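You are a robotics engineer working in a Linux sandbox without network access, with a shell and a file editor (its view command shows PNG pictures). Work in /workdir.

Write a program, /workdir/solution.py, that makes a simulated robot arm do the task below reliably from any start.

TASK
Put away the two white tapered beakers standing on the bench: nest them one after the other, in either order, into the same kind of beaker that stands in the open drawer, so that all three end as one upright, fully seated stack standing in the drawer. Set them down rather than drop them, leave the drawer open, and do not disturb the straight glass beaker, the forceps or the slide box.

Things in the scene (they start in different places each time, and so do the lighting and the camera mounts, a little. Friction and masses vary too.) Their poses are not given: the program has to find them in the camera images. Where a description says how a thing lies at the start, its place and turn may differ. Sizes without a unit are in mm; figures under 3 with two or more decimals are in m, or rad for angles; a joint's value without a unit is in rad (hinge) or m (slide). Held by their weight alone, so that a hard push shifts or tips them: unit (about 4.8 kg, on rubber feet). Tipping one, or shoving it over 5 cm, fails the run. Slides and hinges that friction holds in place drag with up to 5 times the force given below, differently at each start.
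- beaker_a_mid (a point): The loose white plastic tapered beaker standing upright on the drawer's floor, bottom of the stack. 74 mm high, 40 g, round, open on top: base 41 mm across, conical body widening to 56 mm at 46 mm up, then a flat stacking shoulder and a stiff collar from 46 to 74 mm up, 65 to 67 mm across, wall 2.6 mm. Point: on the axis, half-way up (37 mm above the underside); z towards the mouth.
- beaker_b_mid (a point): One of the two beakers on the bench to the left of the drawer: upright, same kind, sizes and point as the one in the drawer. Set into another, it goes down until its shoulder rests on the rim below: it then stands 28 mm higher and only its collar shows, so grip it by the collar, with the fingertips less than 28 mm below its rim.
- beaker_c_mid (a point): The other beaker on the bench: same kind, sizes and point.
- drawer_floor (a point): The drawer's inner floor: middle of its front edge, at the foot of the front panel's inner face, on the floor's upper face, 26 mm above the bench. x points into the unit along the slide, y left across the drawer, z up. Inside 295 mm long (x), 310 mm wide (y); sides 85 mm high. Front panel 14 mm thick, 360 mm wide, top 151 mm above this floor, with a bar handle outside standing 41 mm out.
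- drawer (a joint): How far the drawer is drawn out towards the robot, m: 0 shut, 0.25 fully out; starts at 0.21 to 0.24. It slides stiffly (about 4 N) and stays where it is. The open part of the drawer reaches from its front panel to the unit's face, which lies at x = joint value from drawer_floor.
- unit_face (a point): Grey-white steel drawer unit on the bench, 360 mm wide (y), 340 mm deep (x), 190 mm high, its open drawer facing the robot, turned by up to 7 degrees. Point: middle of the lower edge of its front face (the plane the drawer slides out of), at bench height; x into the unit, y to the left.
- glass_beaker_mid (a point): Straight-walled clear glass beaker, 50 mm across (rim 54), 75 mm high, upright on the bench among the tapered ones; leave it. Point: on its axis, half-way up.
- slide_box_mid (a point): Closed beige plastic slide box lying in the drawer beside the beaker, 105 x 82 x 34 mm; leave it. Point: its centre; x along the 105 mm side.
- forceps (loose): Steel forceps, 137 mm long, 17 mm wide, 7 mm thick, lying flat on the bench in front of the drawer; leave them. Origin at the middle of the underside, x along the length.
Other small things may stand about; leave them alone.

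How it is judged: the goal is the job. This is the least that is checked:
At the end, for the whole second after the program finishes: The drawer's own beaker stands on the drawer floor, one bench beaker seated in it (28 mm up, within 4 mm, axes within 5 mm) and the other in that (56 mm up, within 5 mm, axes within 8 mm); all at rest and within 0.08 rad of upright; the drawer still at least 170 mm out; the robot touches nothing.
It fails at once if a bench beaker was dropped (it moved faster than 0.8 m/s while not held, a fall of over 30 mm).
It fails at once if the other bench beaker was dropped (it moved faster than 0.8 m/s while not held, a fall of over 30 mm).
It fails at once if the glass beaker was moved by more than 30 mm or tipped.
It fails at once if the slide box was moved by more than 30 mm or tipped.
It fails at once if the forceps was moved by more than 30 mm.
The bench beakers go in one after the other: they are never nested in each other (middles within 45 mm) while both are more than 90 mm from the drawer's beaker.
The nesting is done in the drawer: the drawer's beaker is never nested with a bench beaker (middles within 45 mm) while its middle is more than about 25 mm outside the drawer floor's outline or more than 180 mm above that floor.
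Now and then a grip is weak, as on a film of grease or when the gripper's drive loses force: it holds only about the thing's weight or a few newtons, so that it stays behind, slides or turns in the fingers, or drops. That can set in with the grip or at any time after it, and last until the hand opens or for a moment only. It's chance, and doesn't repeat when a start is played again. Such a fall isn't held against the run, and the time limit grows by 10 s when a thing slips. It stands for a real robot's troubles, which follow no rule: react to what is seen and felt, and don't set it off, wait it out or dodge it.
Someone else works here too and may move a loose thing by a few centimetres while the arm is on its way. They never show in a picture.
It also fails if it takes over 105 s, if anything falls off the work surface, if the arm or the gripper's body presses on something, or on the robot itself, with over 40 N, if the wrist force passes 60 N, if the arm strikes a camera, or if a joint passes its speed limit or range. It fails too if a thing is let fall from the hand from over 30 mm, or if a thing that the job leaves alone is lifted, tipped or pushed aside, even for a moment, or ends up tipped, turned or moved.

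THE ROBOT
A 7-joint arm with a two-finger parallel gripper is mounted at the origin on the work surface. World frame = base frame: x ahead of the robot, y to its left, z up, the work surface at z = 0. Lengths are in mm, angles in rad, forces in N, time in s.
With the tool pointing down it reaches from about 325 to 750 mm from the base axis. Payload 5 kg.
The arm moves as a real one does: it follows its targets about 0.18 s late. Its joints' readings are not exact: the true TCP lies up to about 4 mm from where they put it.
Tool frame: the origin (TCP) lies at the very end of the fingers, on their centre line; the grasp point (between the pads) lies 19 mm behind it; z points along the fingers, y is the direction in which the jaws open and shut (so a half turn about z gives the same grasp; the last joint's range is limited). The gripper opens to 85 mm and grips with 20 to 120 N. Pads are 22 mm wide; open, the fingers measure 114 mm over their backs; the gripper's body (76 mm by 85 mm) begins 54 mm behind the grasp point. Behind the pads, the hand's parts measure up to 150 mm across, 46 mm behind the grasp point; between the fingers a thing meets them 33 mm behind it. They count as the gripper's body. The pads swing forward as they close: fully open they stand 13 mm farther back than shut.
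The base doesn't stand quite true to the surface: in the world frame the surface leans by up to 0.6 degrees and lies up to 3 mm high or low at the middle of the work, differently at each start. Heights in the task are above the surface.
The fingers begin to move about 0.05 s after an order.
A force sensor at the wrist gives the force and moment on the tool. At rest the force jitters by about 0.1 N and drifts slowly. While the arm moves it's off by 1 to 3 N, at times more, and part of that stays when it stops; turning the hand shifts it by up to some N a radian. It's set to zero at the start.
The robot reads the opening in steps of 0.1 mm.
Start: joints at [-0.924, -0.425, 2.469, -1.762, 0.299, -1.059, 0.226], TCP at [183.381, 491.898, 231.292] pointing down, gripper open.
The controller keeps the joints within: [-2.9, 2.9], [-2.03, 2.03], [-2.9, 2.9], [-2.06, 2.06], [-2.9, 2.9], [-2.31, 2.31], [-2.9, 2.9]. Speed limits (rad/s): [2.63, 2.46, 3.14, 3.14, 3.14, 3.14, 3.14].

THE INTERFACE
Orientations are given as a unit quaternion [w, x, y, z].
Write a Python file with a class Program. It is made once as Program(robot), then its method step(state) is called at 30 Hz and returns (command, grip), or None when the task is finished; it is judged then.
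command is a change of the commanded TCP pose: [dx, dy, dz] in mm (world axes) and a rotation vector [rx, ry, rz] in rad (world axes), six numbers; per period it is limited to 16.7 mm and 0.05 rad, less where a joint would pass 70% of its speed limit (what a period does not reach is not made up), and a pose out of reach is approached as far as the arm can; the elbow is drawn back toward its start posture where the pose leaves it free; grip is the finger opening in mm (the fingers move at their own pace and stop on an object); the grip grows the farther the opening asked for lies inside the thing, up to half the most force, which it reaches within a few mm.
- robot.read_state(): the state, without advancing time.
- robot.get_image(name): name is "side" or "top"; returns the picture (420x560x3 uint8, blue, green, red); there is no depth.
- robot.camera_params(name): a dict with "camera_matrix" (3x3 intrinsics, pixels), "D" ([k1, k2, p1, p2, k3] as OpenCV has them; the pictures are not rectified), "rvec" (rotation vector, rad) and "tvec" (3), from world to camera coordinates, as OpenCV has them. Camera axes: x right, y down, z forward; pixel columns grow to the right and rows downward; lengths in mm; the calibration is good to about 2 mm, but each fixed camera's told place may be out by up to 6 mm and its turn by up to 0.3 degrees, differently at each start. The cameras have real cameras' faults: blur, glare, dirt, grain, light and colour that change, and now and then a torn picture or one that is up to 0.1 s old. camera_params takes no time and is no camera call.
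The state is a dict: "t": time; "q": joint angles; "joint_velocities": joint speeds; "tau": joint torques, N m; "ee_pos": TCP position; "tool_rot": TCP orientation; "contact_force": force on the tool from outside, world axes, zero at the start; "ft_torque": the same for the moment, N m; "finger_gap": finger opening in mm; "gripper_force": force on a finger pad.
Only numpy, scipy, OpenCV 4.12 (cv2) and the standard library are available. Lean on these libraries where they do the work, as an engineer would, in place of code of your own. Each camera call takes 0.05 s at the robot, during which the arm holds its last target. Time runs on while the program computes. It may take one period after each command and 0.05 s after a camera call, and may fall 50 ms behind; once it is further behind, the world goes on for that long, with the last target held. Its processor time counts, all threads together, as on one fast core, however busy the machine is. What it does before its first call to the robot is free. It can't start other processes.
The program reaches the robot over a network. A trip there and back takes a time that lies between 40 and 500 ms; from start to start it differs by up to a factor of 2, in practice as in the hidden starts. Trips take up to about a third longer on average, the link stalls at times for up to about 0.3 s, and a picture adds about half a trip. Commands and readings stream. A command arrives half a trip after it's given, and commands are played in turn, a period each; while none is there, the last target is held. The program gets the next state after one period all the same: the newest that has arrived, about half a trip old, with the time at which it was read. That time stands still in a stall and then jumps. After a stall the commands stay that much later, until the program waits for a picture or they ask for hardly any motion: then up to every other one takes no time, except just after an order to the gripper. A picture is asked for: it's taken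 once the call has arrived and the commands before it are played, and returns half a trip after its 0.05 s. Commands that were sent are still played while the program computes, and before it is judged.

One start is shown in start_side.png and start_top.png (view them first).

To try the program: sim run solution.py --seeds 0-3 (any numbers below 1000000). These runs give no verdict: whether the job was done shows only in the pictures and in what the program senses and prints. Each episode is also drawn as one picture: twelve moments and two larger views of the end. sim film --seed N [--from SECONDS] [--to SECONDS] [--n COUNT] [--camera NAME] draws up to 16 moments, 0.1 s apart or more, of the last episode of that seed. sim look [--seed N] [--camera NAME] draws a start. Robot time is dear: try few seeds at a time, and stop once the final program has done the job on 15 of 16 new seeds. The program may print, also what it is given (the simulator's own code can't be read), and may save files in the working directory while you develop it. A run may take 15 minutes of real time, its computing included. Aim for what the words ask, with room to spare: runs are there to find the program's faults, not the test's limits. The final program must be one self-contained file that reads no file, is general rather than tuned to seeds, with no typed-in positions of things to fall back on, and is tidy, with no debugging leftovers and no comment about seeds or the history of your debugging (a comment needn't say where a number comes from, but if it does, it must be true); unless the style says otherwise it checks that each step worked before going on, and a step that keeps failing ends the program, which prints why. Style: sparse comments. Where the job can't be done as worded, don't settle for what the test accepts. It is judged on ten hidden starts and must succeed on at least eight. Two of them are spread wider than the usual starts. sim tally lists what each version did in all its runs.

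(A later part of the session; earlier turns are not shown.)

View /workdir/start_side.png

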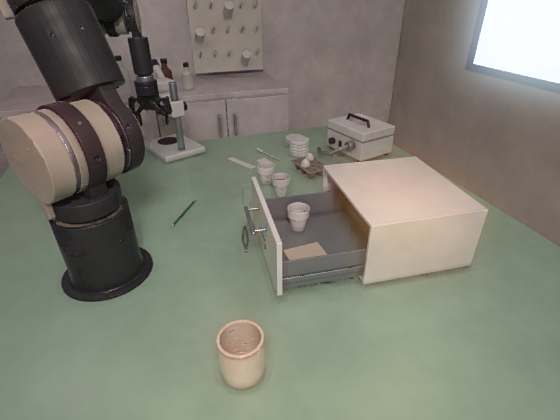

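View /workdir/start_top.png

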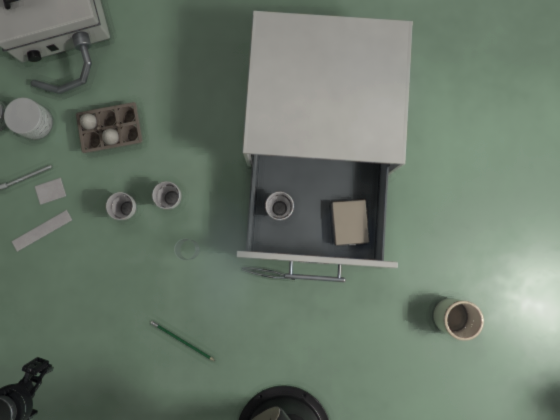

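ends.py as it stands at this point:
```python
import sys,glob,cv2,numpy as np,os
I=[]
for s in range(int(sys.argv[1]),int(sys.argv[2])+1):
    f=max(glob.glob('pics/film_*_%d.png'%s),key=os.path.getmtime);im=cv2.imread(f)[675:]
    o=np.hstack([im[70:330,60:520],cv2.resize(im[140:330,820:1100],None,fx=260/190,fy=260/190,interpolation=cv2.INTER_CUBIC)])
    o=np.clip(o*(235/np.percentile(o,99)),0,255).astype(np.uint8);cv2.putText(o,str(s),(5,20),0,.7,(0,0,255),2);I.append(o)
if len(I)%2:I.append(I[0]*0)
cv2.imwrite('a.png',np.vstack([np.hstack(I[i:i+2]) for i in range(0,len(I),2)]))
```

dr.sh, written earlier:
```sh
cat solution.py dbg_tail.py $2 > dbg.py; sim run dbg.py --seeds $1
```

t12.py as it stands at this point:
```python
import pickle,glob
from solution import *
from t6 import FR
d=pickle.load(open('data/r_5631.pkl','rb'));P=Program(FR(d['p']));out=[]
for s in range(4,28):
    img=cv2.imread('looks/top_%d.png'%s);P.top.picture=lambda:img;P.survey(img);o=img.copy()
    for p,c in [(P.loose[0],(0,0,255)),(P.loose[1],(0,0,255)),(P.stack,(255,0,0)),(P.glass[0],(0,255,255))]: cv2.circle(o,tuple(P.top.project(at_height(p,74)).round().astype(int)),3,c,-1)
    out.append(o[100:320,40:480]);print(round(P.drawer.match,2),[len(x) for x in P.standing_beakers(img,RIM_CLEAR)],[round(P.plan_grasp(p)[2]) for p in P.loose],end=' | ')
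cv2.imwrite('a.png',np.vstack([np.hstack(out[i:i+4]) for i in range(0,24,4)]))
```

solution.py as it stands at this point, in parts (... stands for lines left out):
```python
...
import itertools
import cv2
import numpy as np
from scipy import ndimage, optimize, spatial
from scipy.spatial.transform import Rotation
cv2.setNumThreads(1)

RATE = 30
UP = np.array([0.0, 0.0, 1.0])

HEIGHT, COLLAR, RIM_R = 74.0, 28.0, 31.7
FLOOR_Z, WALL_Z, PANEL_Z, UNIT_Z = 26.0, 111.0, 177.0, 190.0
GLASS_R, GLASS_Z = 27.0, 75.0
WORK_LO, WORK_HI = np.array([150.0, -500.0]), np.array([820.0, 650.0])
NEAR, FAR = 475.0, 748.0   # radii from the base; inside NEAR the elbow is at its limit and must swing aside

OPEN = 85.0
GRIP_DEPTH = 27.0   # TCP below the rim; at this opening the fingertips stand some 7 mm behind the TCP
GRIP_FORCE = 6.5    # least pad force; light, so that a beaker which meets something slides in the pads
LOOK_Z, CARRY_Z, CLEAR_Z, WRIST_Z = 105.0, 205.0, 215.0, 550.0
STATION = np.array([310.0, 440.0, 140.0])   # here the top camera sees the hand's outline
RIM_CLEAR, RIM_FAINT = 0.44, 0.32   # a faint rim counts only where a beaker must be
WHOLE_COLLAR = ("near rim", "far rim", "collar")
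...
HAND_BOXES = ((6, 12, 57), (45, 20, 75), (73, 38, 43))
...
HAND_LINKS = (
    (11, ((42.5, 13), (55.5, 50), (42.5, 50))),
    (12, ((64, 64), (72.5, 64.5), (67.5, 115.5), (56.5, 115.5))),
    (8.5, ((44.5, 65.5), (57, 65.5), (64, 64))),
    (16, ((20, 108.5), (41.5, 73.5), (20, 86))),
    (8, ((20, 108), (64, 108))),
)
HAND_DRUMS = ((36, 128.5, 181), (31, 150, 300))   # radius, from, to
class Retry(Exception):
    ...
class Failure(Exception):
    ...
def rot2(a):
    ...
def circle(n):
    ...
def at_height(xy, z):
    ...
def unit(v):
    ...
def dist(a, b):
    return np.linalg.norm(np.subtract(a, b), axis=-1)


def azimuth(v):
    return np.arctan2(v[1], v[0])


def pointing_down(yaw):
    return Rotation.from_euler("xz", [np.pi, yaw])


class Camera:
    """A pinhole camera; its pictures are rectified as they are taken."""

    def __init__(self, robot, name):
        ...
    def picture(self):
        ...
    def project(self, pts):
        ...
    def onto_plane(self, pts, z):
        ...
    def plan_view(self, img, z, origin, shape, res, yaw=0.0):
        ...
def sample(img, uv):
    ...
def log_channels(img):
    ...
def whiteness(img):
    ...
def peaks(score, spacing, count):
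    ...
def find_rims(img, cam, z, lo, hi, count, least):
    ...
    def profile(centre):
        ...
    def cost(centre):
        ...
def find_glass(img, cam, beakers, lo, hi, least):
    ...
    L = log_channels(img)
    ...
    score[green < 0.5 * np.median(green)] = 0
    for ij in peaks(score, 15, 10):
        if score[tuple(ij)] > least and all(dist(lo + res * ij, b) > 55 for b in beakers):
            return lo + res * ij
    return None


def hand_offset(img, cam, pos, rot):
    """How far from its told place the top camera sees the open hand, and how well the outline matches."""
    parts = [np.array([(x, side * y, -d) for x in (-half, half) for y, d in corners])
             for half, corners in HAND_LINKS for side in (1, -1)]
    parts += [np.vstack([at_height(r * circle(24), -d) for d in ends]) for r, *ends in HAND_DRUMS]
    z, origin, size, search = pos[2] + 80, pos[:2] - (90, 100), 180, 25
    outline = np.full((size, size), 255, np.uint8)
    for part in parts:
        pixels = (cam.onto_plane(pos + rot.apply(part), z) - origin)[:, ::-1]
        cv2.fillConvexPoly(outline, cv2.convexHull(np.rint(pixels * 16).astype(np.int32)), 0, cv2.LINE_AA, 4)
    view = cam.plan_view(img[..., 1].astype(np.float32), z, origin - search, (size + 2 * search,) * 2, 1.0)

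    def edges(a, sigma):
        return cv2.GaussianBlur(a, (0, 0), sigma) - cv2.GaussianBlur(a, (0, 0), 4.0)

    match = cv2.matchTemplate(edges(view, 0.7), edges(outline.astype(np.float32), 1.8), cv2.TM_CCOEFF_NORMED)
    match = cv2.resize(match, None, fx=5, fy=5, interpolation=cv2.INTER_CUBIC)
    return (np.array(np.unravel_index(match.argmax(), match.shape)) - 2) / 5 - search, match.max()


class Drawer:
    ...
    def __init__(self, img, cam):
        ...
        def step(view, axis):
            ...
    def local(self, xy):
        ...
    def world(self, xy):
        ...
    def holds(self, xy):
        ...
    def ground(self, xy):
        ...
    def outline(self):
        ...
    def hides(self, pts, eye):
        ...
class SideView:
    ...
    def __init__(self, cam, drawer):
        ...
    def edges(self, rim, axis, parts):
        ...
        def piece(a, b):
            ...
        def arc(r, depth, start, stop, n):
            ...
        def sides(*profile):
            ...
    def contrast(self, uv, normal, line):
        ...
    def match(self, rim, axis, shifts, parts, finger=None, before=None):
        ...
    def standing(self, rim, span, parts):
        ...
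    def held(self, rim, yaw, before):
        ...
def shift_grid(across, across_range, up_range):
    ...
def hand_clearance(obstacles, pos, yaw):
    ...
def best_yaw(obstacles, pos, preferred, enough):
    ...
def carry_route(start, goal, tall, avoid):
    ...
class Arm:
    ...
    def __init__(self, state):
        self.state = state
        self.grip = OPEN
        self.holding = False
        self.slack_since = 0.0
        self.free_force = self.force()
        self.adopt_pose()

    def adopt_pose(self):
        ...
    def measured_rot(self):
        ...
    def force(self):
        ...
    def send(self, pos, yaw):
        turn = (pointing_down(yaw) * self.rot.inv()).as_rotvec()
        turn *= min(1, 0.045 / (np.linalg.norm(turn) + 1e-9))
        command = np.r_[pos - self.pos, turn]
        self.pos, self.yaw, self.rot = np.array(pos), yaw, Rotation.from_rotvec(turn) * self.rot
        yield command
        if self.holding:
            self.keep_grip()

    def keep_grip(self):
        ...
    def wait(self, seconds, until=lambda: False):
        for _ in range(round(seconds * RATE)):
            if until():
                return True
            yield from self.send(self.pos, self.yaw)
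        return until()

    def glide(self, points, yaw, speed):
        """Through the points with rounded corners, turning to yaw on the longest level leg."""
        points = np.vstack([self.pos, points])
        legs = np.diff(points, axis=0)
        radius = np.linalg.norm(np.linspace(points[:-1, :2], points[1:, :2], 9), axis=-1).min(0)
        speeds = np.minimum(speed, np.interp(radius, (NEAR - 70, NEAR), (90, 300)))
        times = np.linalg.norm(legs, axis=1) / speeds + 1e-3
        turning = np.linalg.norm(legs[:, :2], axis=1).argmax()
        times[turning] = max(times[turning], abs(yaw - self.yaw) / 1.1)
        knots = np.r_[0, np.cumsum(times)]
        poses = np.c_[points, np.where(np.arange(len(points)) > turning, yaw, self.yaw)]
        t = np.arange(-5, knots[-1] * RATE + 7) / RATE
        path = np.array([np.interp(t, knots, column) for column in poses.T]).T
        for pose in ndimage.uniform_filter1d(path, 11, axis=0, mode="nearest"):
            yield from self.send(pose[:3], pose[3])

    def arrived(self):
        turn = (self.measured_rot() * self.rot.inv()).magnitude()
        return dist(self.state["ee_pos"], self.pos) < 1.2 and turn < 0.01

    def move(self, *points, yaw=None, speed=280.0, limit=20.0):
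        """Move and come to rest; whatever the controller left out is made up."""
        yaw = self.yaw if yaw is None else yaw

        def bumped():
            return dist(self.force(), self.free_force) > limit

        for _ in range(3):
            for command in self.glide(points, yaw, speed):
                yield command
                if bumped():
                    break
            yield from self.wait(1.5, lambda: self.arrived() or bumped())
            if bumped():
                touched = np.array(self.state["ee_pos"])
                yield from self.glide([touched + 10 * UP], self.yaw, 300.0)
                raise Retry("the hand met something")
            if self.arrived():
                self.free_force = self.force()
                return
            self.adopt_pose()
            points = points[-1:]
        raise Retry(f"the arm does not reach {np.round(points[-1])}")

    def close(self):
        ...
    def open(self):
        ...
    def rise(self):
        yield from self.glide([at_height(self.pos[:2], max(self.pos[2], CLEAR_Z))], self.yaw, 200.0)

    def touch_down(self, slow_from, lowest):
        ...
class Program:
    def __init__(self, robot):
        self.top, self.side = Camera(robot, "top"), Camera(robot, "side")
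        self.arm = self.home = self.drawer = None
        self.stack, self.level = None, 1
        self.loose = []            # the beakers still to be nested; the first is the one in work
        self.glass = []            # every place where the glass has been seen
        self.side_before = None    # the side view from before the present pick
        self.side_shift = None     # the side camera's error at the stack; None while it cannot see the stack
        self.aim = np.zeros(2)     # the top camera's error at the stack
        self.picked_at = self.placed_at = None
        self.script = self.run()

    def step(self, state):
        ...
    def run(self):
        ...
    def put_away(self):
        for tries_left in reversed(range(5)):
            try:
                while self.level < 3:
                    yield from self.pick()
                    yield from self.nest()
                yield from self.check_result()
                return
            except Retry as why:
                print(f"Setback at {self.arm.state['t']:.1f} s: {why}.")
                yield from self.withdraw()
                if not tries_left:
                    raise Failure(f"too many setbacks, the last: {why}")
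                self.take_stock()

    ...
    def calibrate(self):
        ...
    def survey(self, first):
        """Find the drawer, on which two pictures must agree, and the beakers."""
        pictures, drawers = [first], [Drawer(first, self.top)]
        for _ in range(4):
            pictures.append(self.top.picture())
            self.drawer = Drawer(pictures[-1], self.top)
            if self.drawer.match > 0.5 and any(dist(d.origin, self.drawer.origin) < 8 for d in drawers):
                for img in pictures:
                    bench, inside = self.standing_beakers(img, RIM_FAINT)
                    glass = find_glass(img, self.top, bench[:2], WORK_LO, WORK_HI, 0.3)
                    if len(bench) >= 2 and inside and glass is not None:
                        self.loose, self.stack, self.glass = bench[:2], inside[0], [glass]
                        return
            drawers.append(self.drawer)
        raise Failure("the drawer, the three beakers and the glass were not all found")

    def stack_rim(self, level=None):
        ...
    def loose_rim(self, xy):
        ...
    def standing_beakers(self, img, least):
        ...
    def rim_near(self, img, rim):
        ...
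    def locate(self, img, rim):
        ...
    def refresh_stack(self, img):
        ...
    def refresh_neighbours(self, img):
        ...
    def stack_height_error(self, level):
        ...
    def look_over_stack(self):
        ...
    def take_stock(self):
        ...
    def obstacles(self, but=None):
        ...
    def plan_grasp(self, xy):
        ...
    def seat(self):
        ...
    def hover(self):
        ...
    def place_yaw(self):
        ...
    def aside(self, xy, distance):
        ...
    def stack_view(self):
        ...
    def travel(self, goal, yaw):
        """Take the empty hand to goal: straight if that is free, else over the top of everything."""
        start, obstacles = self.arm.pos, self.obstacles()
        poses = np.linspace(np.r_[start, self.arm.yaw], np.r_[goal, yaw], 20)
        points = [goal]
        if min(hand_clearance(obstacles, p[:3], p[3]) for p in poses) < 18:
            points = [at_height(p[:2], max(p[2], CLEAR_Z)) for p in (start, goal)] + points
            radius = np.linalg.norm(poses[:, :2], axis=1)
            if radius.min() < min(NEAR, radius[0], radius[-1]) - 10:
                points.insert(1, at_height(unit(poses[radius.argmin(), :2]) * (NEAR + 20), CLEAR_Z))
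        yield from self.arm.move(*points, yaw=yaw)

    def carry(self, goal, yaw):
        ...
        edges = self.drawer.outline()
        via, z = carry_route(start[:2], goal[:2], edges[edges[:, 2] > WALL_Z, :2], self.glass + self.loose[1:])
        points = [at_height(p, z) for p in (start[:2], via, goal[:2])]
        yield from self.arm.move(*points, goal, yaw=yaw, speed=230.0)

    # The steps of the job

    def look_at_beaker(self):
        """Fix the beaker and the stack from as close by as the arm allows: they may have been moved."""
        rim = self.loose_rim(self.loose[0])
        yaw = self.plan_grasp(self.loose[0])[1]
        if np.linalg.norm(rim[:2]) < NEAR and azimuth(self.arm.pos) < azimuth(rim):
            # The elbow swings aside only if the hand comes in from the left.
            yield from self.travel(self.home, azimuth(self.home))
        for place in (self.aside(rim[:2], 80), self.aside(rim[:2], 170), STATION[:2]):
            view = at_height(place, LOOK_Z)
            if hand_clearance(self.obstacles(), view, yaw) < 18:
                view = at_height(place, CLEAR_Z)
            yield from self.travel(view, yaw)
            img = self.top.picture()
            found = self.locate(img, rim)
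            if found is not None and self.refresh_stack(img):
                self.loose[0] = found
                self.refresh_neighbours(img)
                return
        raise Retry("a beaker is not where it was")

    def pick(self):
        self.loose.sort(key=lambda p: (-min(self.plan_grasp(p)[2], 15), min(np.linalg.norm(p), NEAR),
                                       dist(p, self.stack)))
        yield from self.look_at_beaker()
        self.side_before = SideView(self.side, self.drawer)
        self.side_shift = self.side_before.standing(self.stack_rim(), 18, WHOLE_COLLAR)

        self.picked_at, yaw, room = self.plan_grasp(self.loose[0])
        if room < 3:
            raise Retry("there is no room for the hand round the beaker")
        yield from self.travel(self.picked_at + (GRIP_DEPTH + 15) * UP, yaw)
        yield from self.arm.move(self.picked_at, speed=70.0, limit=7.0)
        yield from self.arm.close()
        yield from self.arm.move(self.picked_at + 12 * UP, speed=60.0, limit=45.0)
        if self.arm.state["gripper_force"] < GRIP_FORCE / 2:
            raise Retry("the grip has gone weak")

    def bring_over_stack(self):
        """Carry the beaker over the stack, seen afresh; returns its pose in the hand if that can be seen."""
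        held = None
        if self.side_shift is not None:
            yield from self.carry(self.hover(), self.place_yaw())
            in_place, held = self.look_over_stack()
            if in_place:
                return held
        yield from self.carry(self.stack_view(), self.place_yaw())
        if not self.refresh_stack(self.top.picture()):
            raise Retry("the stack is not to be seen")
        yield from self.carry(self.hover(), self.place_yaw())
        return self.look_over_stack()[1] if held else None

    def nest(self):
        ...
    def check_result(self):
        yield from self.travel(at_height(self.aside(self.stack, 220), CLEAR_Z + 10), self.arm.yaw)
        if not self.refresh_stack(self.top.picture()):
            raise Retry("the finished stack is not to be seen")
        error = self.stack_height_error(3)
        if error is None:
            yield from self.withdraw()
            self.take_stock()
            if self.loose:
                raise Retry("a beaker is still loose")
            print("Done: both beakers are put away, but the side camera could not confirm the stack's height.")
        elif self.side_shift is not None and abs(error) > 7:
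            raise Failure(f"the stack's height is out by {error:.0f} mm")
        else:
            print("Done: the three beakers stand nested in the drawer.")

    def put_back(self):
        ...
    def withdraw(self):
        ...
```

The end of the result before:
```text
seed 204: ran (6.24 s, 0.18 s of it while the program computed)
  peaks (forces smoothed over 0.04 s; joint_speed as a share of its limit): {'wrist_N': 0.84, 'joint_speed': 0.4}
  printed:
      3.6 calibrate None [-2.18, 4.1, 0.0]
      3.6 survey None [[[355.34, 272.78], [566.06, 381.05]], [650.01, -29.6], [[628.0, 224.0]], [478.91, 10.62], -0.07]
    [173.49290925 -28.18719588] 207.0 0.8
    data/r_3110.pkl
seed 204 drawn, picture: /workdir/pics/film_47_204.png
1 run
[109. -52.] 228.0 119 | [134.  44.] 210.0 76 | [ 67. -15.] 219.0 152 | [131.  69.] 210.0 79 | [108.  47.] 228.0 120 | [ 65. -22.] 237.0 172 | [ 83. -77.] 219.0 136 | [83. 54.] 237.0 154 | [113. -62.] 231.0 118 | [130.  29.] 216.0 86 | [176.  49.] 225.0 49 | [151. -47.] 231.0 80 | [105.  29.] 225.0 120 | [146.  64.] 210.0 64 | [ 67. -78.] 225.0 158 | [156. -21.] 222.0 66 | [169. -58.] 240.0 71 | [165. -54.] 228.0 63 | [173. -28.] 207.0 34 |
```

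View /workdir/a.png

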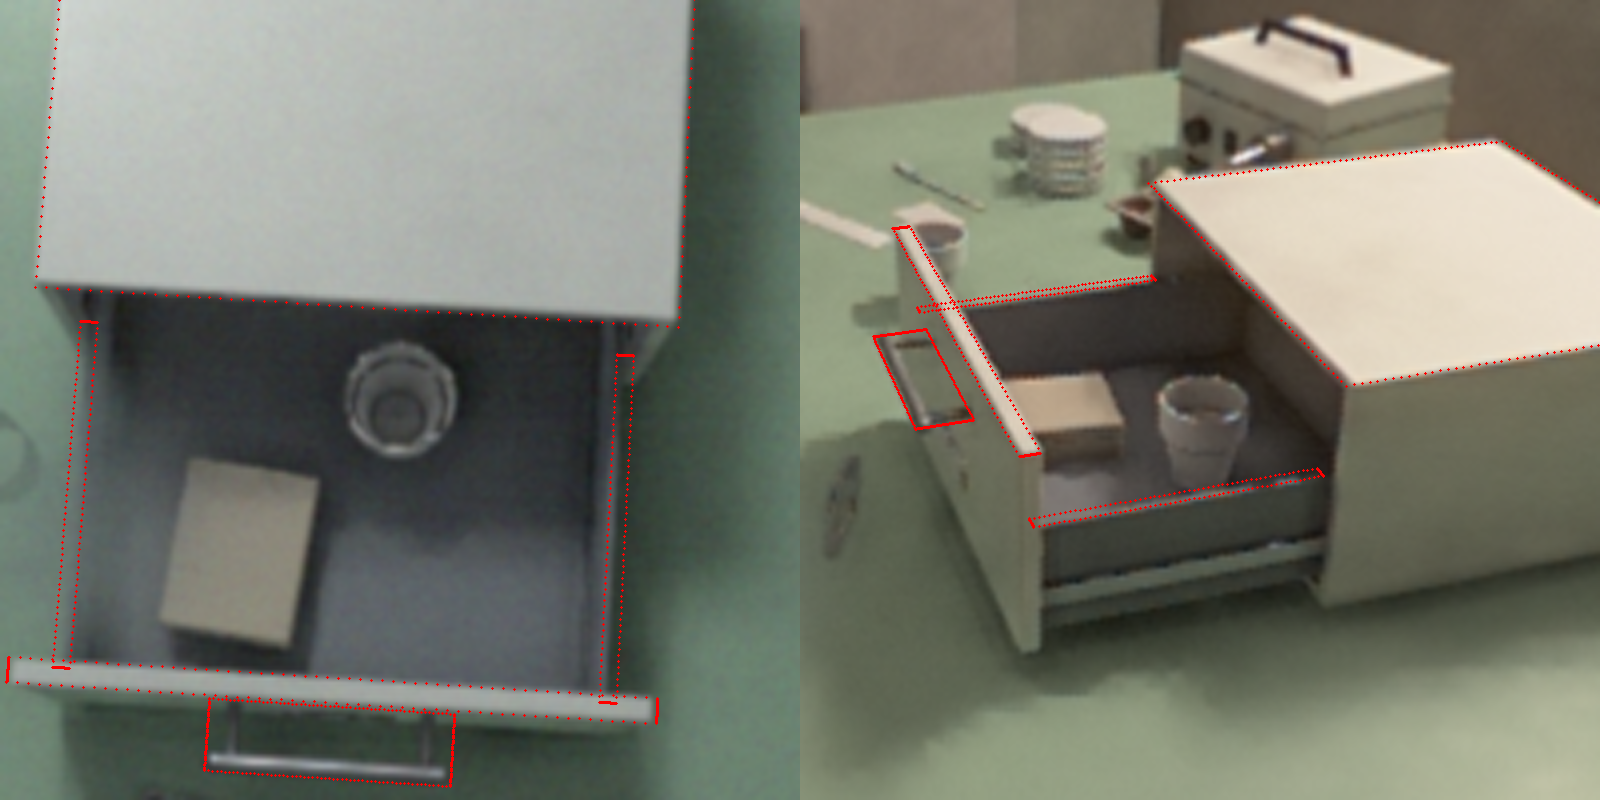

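```bash
cd /workdir; python3 - <<'E'
s=open('solution.py').read()
def rep(a,b):
    global s
    assert s.count(a)==1,(a,s.count(a)); s=s.replace(a,b)
rep('''def pointing_down(yaw):
    return Rotation.from_euler("xz", [np.pi, yaw])
''','''def pointing_down(yaw, lean):
    """The hand turned by yaw and leaning about the jaws' axis, fingertips ahead if lean is positive."""
    return Rotation.from_euler("xyz", [np.pi, -lean, yaw])
''')
rep("        self.slack_since = 0.0\n","        self.lean = self.slack_since = 0.0\n")
rep("(pointing_down(yaw) * self","(pointing_down(yaw, self.lean) * self")
rep('''    def glide(self, points, yaw, speed):
        """Through the points with rounded corners, turning to yaw on the longest level leg."""
''','''    def glide(self, points, yaw, lean, speed):
        """Through the points with rounded corners, turning the hand on the longest level leg."""
''')
rep("abs(yaw - self.yaw) / 1.1)","abs(yaw - self.yaw) / 1.1, abs(lean - self.lean) / 0.25)")
rep("        poses = np.c_[points, np.where(np.arange(len(points)) > turning, yaw, self.yaw)]\n","        turned = np.arange(len(points))[:, None] > turning\n        poses = np.c_[points, np.where(turned, (yaw, lean), (self.yaw, self.lean))]\n")
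rep("            yield from self.send(pose[:3], pose[3])","            self.lean = pose[4]\n            yield from self.send(pose[:3], pose[3])")
rep("yaw=None, speed=280.0","yaw=None, lean=None, speed=280.0")
rep("        yaw = self.yaw if yaw is None else yaw\n","        yaw = self.yaw if yaw is None else yaw\n        lean = self.lean if lean is None else lean\n")
rep("self.glide(points, yaw, speed)","self.glide(points, yaw, lean, speed)")
rep("self.yaw, 300.0)","self.yaw, self.lean, 300.0)")
rep("self.yaw, 200.0)","self.yaw, self.lean, 200.0)")
rep("        yield from self.arm.move(*points, yaw=yaw)\n","        yield from self.arm.move(*points, yaw=yaw, lean=0.0)\n")
rep('''                while self.level < 3:
''','''                if self.level == 1:
                    yield from self.make_room()
                while self.level < 3:
''')
rep('''def hand_offset(''','''def find_slide_box(img, cam, drawer):
    """The centre, in the drawer's frame, of the box-sized patch that is brightest and most beige."""
    res, corner = 3.0, np.array([0.0, -155.0])
    beige = log_channels(img) @ np.float32([-2, 1, 2])
    view = cam.plan_view(beige, BOX_Z, drawer.world(corner), (int(drawer.out / res), 104), res, drawer.yaw)
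    score = cv2.blur(view, (27, 35), borderType=cv2.BORDER_REPLICATE)[17:-17, 13:-13]
    return corner + res * (peaks(score, 1, 1)[0] + (17, 13))


def hand_offset(''')
rep("GLASS_R, GLASS_Z = 27.0, 75.0\n","GLASS_R, GLASS_Z = 27.0, 75.0\nBOX_HALF, BOX_Z = np.array([52.5, 41.0]), FLOOR_Z + 34\n")
rep('''    def look_at_beaker(self):''','''    def open_spot(self, img):
        """The nearest place for the drawer's beaker with room above it and a way there past the slide box."""
        start, box = self.drawer.local(self.stack), find_slide_box(img, self.top, self.drawer)
        spots = np.mgrid[70:self.drawer.out - 69:4, -72:73:4].reshape(2, -1).T
        to_box = np.linalg.norm(np.maximum(abs(np.linspace(start, spots, 12) - box) - BOX_HALF, 0), axis=-1)
        cost = dist(spots, start) + 3 * np.maximum(55 - to_box, 0).mean(0) + 5 * np.maximum(48 - to_box[-1], 0)
        return self.drawer.world(spots[cost.argmin()])

    def make_room(self):
        """Shift the drawer's beaker into the open if it is too near the unit or the front panel to nest into."""
        arm, drawer = self.arm, self.drawer
        x = drawer.local(self.stack)[0]
        if 48 < x < drawer.out - 48:
            return
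        yield from self.travel(at_height(self.aside(self.stack, 200), CLEAR_Z), drawer.yaw)
        img = self.top.picture()
        if not self.refresh_stack(img):
            raise Retry("the drawer's beaker is not to be seen")
        spot = self.open_spot(img)
        lean = np.copysign(0.25, x - drawer.out / 2)
        along = pointing_down(drawer.yaw, lean).apply(UP)
        grasp = self.picked_at = self.stack_rim() - 12 * UP + (GRIP_DEPTH - 12) * along
        edges = drawer.outline()
        edges[:, :2] += np.outer(edges[:, 2] - grasp[2], along[:2])
        if hand_clearance(edges, grasp, drawer.yaw) < 3:
            raise Failure("there is no room for the hand round the drawer's beaker")

        yield from arm.move(grasp - 150 * along, lean=lean)
        yield from arm.move(grasp - (GRIP_DEPTH + 15) * along, speed=120.0, limit=10.0)
        yield from self.take_hold(lift=8)
        yield from arm.move(arm.pos + at_height(spot - self.stack, 0), speed=60.0, limit=10.0)
        yield from arm.touch_down(grasp[2] + 3, grasp[2] - 5)
        yield from arm.wait(0.2)
        yield from arm.open()
        self.stack = spot
        yield from arm.rise()
        yield from self.travel(at_height(self.aside(self.stack, 200), CLEAR_Z), drawer.yaw)
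        if not self.refresh_stack(self.top.picture()) or dist(self.stack, spot) > 15:
            raise Retry("the drawer's beaker did not come along")

    def take_hold(self, lift):
        yield from self.arm.move(self.picked_at, speed=70.0, limit=7.0)
        yield from self.arm.close()
        yield from self.arm.move(self.picked_at + lift * UP, speed=60.0, limit=45.0)
        if self.arm.state["gripper_force"] < GRIP_FORCE / 2:
            raise Retry("the grip has gone weak")

    def look_at_beaker(self):''')
rep('''        yield from self.arm.move(self.picked_at, speed=70.0, limit=7.0)
        yield from self.arm.close()
        yield from self.arm.move(self.picked_at + 12 * UP, speed=60.0, limit=45.0)
        if self.arm.state["gripper_force"] < GRIP_FORCE / 2:
            raise Retry("the grip has gone weak")
''','''        yield from self.take_hold(lift=12)
''')
open('solution.py','w').write(s)
s=open('t12.py').read()
rep("    out.append(o","    for p,c,z in((P.drawer.world(find_slide_box(img,P.top,P.drawer)),(0,255,0),60),(P.open_spot(img),(255,0,255),74)): cv2.circle(o,tuple(P.top.project(at_height(p,z)).round().astype(int)),2,c,-1)\n    out.append(o")
open('t12.py','w').write(s)
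E
python3 t12.py >/dev/null; sh dr.sh 204 x_ad.py; sim film --seed 204 --from 5 --to 22 --n 12 --camera side
```

View /workdir/a.png

```text
seed 204: ran (62.23 s, 0.31 s of it while the program computed)
  peaks (forces smoothed over 0.04 s; joint_speed as a share of its limit): {'wrist_N': 26.02, 'joint_speed': 0.56}
  printed:
      3.6 calibrate None [-2.18, 4.1, 0.0]
      3.6 survey None [[[355.34, 272.78], [566.06, 381.05]], [650.01, -29.6], [[628.0, 224.0]], [478.91, 10.62], -0.07]
      12.5 close None [[653.31, -30.33, 73.47], -0.07, 67.0, 67.28, 12.5]
      15.9 touch_down 73.91 [[614.05, -30.91, 74.21], -0.07, 13.63, -2.34]
      28.6 close None [[355.56, 272.52, 47.0], 0.39, 67.0, 67.28, 9.09]
      33.4 look_over_stack [np.True_, [[610.47, -27.2, 207.0], [0.0, 0.0, 1.0]]] [[612.24, -28.13, 177.0], [2.69, -1.33, 1.0], [0.0, 0.0]]
      38.4 touch_down 100.14 [[614.02, -29.06, 100.44], -0.48, 9.93, -2.46]
      47.2 close None [[566.8, 380.33, 47.0], 0.33, 67.0, 67.28, 10.95]
      51.8 look_over_stack [np.True_, [[612.24, -28.14, 234.0], [0.0, 0.0, 1.0]]] [[614.02, -29.06, 205.0], [2.69, -1.33, 0.0], [-0.54, -4.19]]
      56.9 touch_down 128.4 [[614.51, -29.31, 128.7], -0.48, 12.66, -2.46]
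      60.1 stack_height_error -1.0 
    Done: the three beakers stand nested in the drawer.
    data/r_3110.pkl
seed 204 drawn, picture: /workdir/pics/film_48_204.png
1 run
picture: /workdir/pics/part_0_204.png
```

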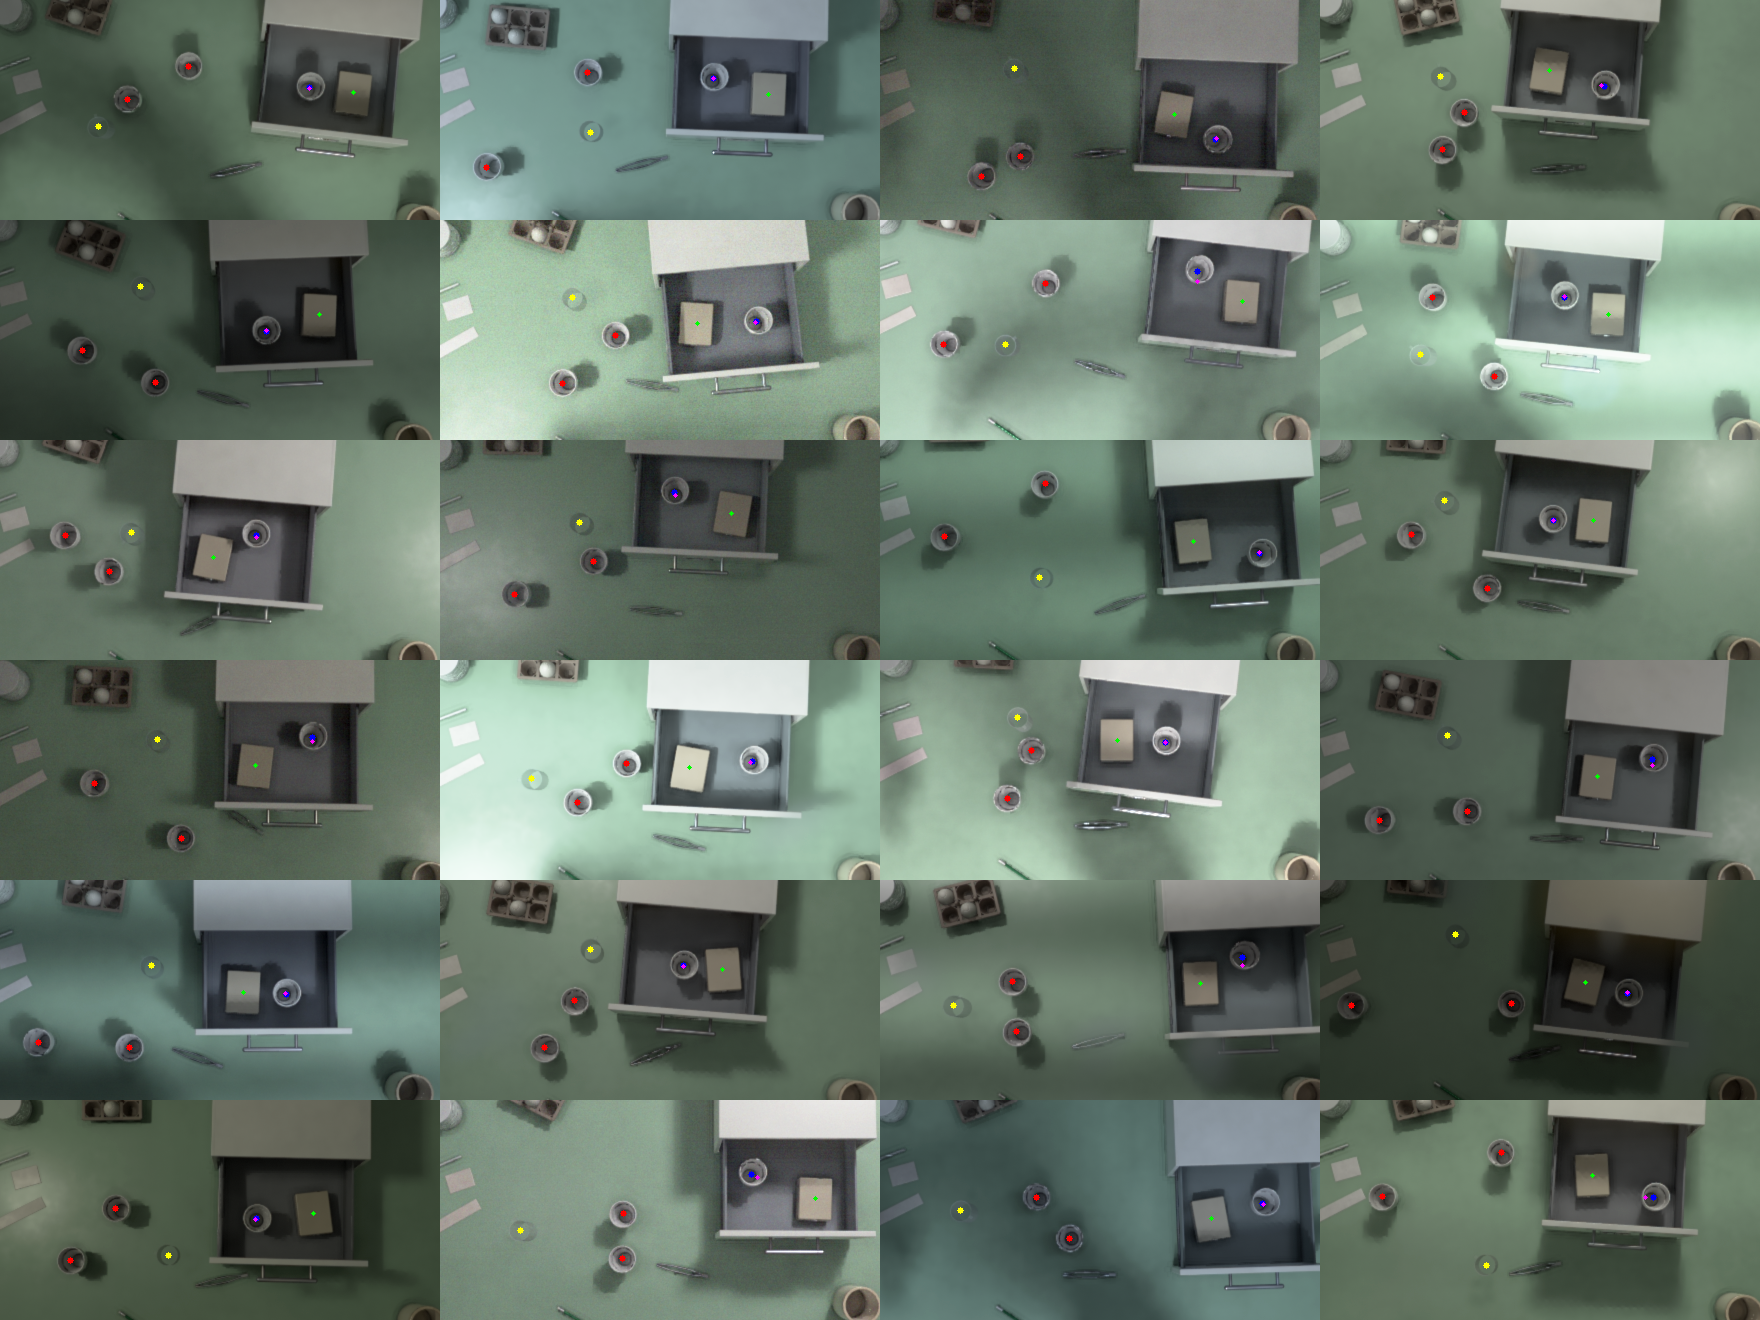

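View /workdir/pics/part_0_204.png

```bash
cd /workdir; python3 - <<'E'
s=open('solution.py').read()
def rep(a,b):
    global s
    assert s.count(a)==1,(a,s.count(a)); s=s.replace(a,b)
rep("self.arm = self.home = self.drawer = None","self.arm = self.home = self.drawer = self.box = None")
rep("inside[0], [glass]\n","inside[0], [glass]\n                        self.box = find_slide_box(img, self.top, self.drawer)\n")
rep("on which two pictures must agree, and the beakers.","on which two pictures must agree, and the things in and beside it.")
rep("def open_spot(self, img):","def open_spot(self):")
rep("        start, box = self.drawer.local(self.stack), find_slide_box(img, self.top, self.drawer)\n","        start = self.drawer.local(self.stack)\n")
rep("12) - box) -","12) - self.box) -")
rep('''        img = self.top.picture()
        if not self.refresh_stack(img):
            raise Retry("the drawer's beaker is not to be seen")
        spot = self.open_spot(img)
''','''        if not self.refresh_stack(self.top.picture()):
            raise Retry("the drawer's beaker is not to be seen")
        spot = self.open_spot()
''')
open('solution.py','w').write(s)
E
awk 'length>120' solution.py; md5sum solution.py; sim run solution.py --seeds 300-307 | grep -v drawn; python3 ends.py 300 307
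```

View /workdir/a.png

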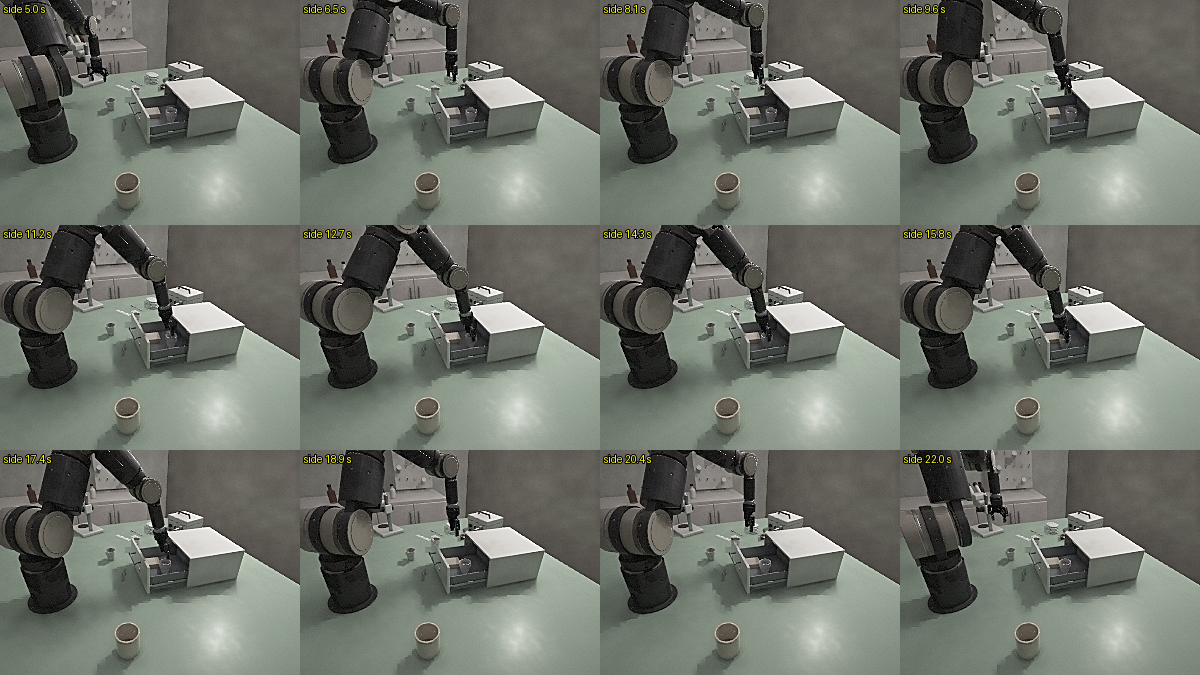

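```text
99161535b4bc9f1a2c79fe38bcd569d1  solution.py
seed 300: ran (53.85 s, 0.33 s of it while the program computed)
  peaks (forces smoothed over 0.04 s; joint_speed as a share of its limit): {'wrist_N': 23.89, 'joint_speed': 0.43}; upsets: ['beaker_b was moved 15 mm at 6.6 s']
  printed:
    Done: the three beakers stand nested in the drawer.
seed 301: ran (43.82 s, 0.34 s of it while the program computed)
  peaks (forces smoothed over 0.04 s; joint_speed as a share of its limit): {'wrist_N': 13.58, 'joint_speed': 0.42}; upsets: ['beaker_b was moved 23 mm at 1.3 s']
  printed:
    Done: the three beakers stand nested in the drawer.
seed 302: ran (44.19 s, 0.36 s of it while the program computed)
  peaks (forces smoothed over 0.04 s; joint_speed as a share of its limit): {'wrist_N': 18.91, 'joint_speed': 0.37}; upsets: ['beaker_b was moved 35 mm at 6.6 s']
  printed:
    Done: the three beakers stand nested in the drawer.
seed 303: ran (44.19 s, 0.45 s of it while the program computed)
  peaks (forces smoothed over 0.04 s; joint_speed as a share of its limit): {'wrist_N': 19.72, 'joint_speed': 0.48}
  printed:
    Done: the three beakers stand nested in the drawer.
seed 304: ran (50.88 s, 0.47 s of it while the program computed)
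  peaks (forces smoothed over 0.04 s; joint_speed as a share of its limit): {'wrist_N': 21.21, 'joint_speed': 0.41}
  printed:
    Done: the three beakers stand nested in the drawer.
seed 305: ran (53.84 s, 0.38 s of it while the program computed)
  peaks (forces smoothed over 0.04 s; joint_speed as a share of its limit): {'wrist_N': 20.02, 'joint_speed': 0.43}; upsets: ['beaker_b was moved 32 mm at 1.3 s']
  printed:
    Done: the three beakers stand nested in the drawer.
seed 306: ran (51.21 s, 0.47 s of it while the program computed)
  peaks (forces smoothed over 0.04 s; joint_speed as a share of its limit): {'wrist_N': 14.23, 'joint_speed': 0.44}; upsets: ['beaker_b was moved 31 mm at 1.3 s']
  printed:
    Done: the three beakers stand nested in the drawer.
seed 307: ran (47.23 s, 0.38 s of it while the program computed)
  peaks (forces smoothed over 0.04 s; joint_speed as a share of its limit): {'wrist_N': 16.25, 'joint_speed': 0.4}
  printed:
    Done: the three beakers stand nested in the drawer.
8 run
```

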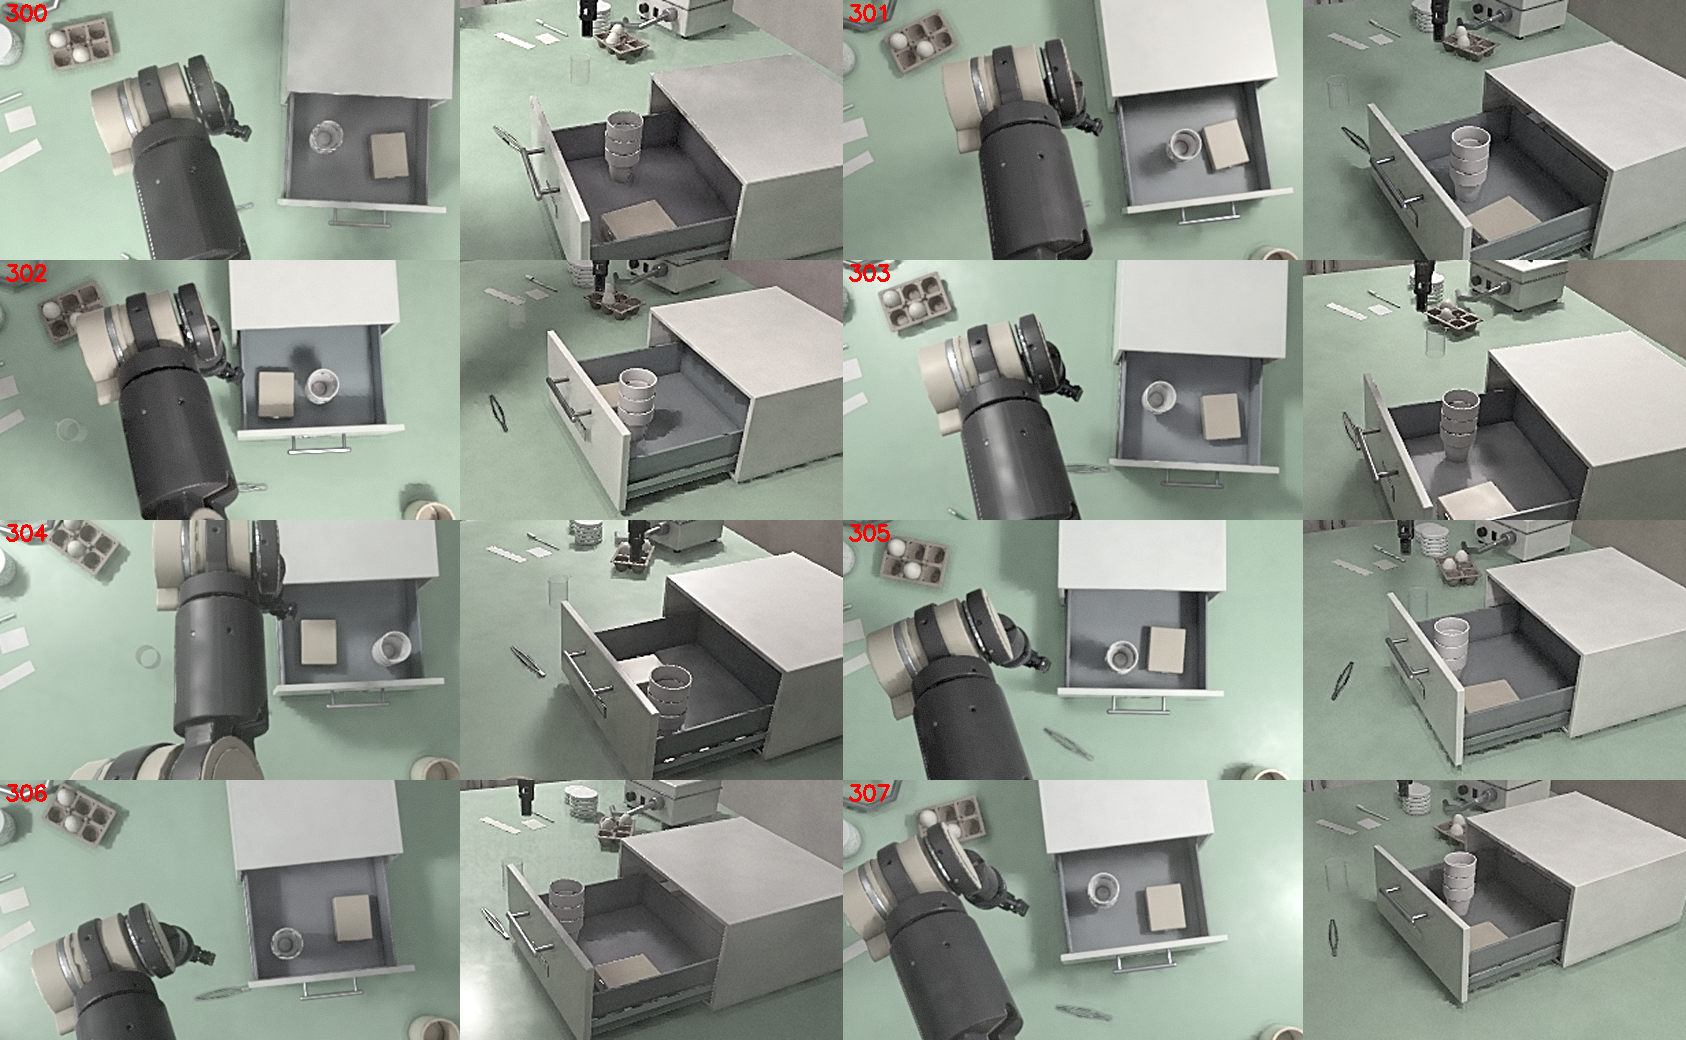

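```bash
cd /workdir; sim run solution.py --seeds 308-315 | grep -v drawn; sim run solution.py --seeds 204 | grep -v drawn; python3 ends.py 204 204; cp a.png b.png; python3 ends.py 308 315; python3 -c "
import cv2,numpy as np
cv2.imwrite('a.png',np.vstack([cv2.imread('a.png'),cv2.imread('b.png')]))"; sim tally; md5sum solution.py
```

View /workdir/a.png

```text
seed 308: stopped at 105.01 s: out of time (105.01 s, 0.36 s of it while the program computed)
  peaks (forces smoothed over 0.04 s; joint_speed as a share of its limit): {'wrist_N': 27.34, 'joint_speed': 0.48}; upsets: ['beaker_b was moved 21 mm at 6.0 s']
  printed:
    Setback at 23.8 s: the arm does not reach [ 566. -350.  177.].
    Setback at 54.7 s: the arm does not reach [ 565. -349.  177.].
    Setback at 86.4 s: the arm does not reach [ 566. -350.  177.].
seed 309: ran (53.9 s, 0.32 s of it while the program computed)
  peaks (forces smoothed over 0.04 s; joint_speed as a share of its limit): {'wrist_N': 18.33, 'joint_speed': 0.42}
  printed:
    Done: the three beakers stand nested in the drawer.
seed 310: ran (50.28 s, 0.43 s of it while the program computed)
  peaks (forces smoothed over 0.04 s; joint_speed as a share of its limit): {'wrist_N': 22.67, 'joint_speed': 0.41}
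  printed:
    Done: the three beakers stand nested in the drawer.
seed 311: ran (47.28 s, 0.32 s of it while the program computed)
  peaks (forces smoothed over 0.04 s; joint_speed as a share of its limit): {'wrist_N': 22.67, 'joint_speed': 0.43}
  printed:
    Done: the three beakers stand nested in the drawer.
seed 312: ran (45.35 s, 0.31 s of it while the program computed)
  peaks (forces smoothed over 0.04 s; joint_speed as a share of its limit): {'wrist_N': 18.38, 'joint_speed': 0.5}; upsets: ['beaker_b was moved 31 mm at 24.7 s']
  printed:
    Done: the three beakers stand nested in the drawer.
seed 313: ran (44.43 s, 0.54 s of it while the program computed)
  peaks (forces smoothed over 0.04 s; joint_speed as a share of its limit): {'wrist_N': 23.96, 'joint_speed': 0.41}; upsets: ['beaker_b was moved 16 mm at 5.7 s']
  printed:
    Done: the three beakers stand nested in the drawer.
seed 314: ran (48.83 s, 0.38 s of it while the program computed)
  peaks (forces smoothed over 0.04 s; joint_speed as a share of its limit): {'wrist_N': 22.3, 'joint_speed': 0.43}; upsets: ['beaker_b was moved 18 mm at 1.3 s']
  printed:
    Done: the three beakers stand nested in the drawer.
seed 315: ran (45.59 s, 0.37 s of it while the program computed)
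  peaks (forces smoothed over 0.04 s; joint_speed as a share of its limit): {'wrist_N': 13.55, 'joint_speed': 0.41}
  printed:
    Done: the three beakers stand nested in the drawer.
8 run
seed 204: ran (63.42 s, 0.4 s of it while the program computed)
  peaks (forces smoothed over 0.04 s; joint_speed as a share of its limit): {'wrist_N': 26.54, 'joint_speed': 0.56}
  printed:
    Done: the three beakers stand nested in the drawer.
1 run
versions 1-6: 20 runs
version 7, dbg.py: 1 runs, on seeds 12; peak wrist force 14 N, highest fall 0 mm, largest shift of a thing to be left alone 0 mm
version 8, dbg.py: 4 runs, on seeds 13-15,26; peak wrist force 22 N, highest fall 0 mm, largest shift of a thing to be left alone 0 mm
version 9, dbg.py: 1 runs, on seeds 12; peak wrist force 17 N, highest fall 1 mm, largest shift of a thing to be left alone 0 mm
version 10, dbg.py: 1 runs, on seeds 16; peak wrist force 23 N, highest fall 0 mm, largest shift of a thing to be left alone 0 mm
version 11, solution.py: 8 runs, on seeds 100-107; peak wrist force 18 N, highest fall 0 mm, largest shift of a thing to be left alone 0 mm
version 12, dbg.py: 1 runs, on seeds 100; peak wrist force 12 N, highest fall 0 mm, largest shift of a thing to be left alone 0 mm
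version 13, dbg.py: 1 runs, on seeds 100; peak wrist force 15 N, highest fall 0 mm, largest shift of a thing to be left alone 0 mm
version 14, dbg.py: 1 runs, on seeds 16; peak wrist force 17 N, highest fall 0 mm, largest shift of a thing to be left alone 0 mm
version 15, solution.py: 8 runs, on seeds 200-207; peak wrist force 23 N, highest fall 0 mm, largest shift of a thing to be left alone 0 mm
version 16, dbg.py: 1 runs, on seeds 204; peak wrist force 1 N, highest fall 0 mm, largest shift of a thing to be left alone 0 mm
version 17, dbg.py: 1 runs, on seeds 204; peak wrist force 26 N, highest fall 0 mm, largest shift of a thing to be left alone 0 mm
version 18, solution.py as it stands: 17 runs, on seeds 204,300-315; peak wrist force 27 N, highest fall 0 mm, largest shift of a thing to be left alone 0 mm
99161535b4bc9f1a2c79fe38bcd569d1  solution.py
```

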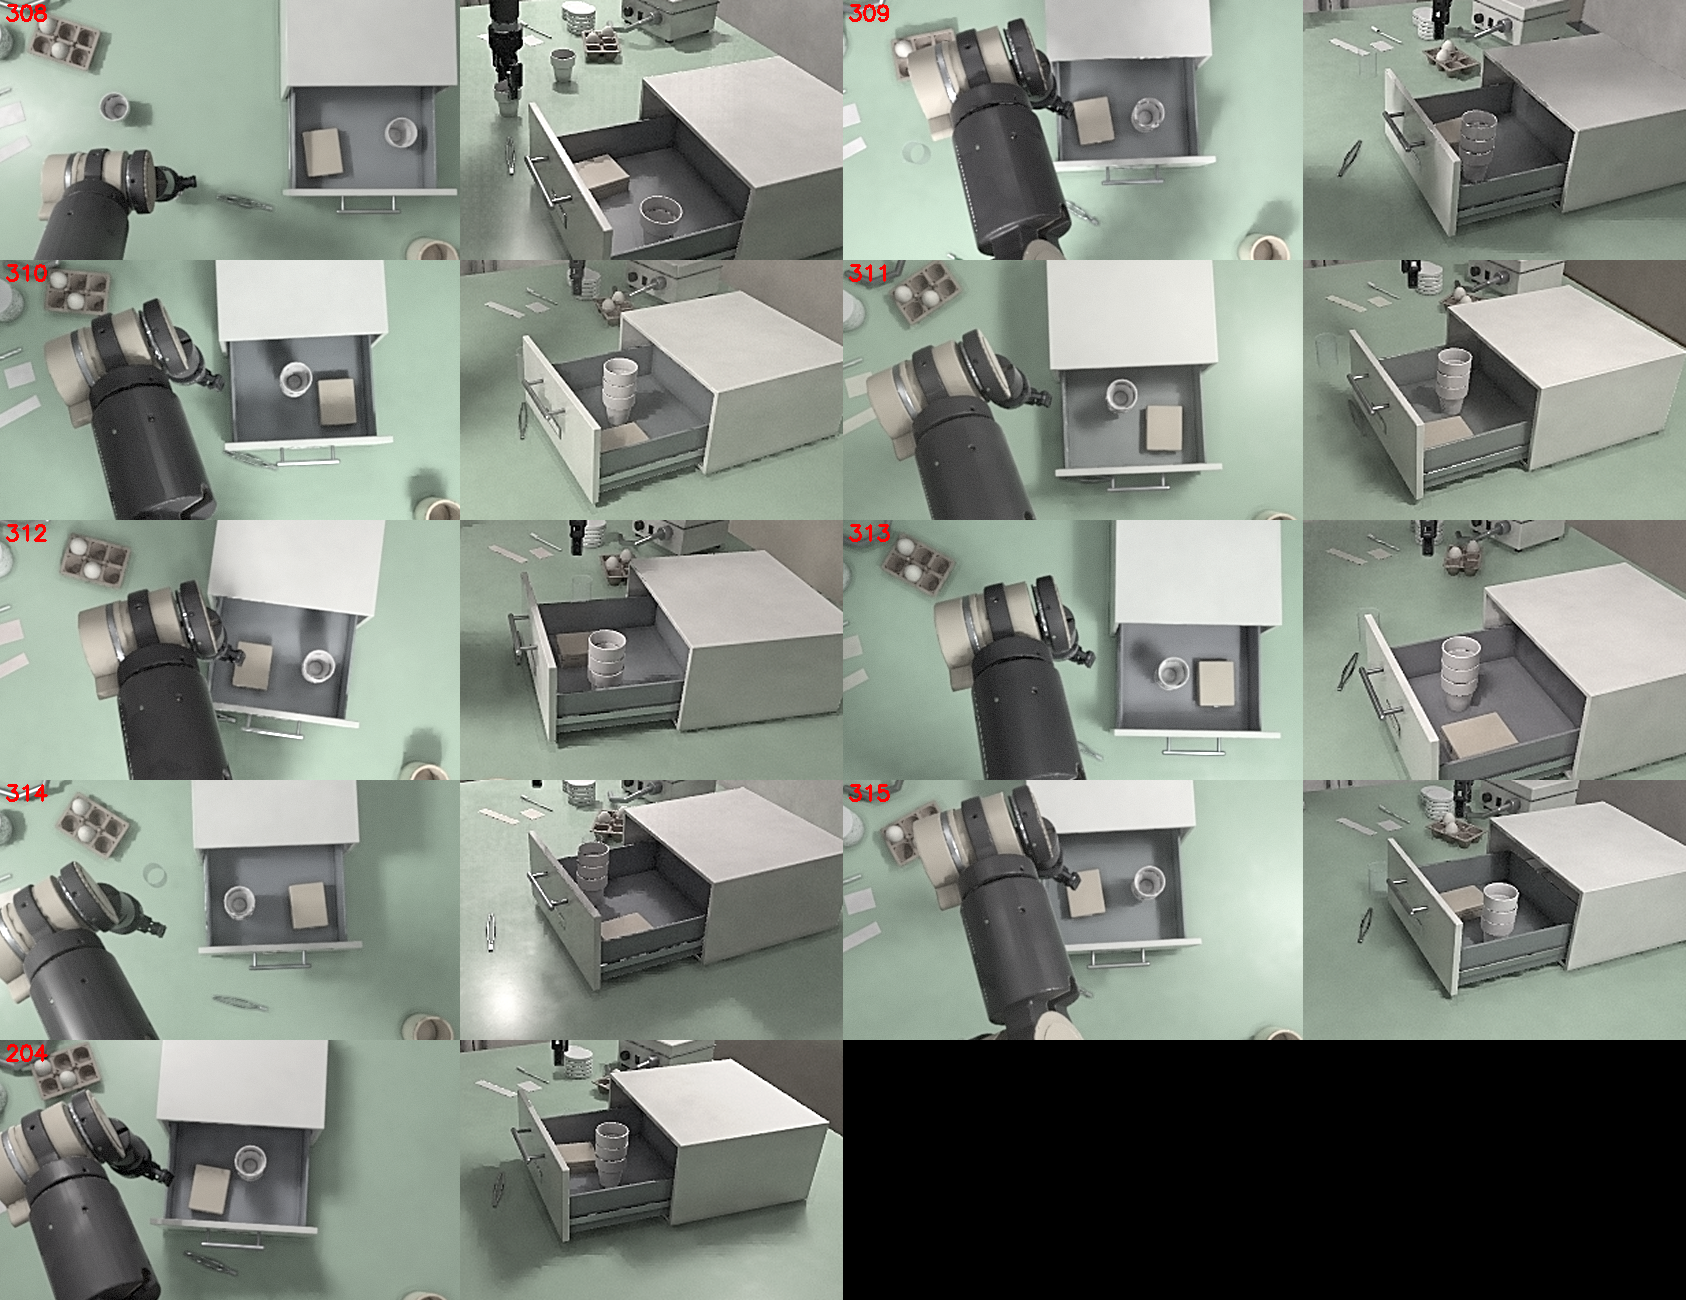

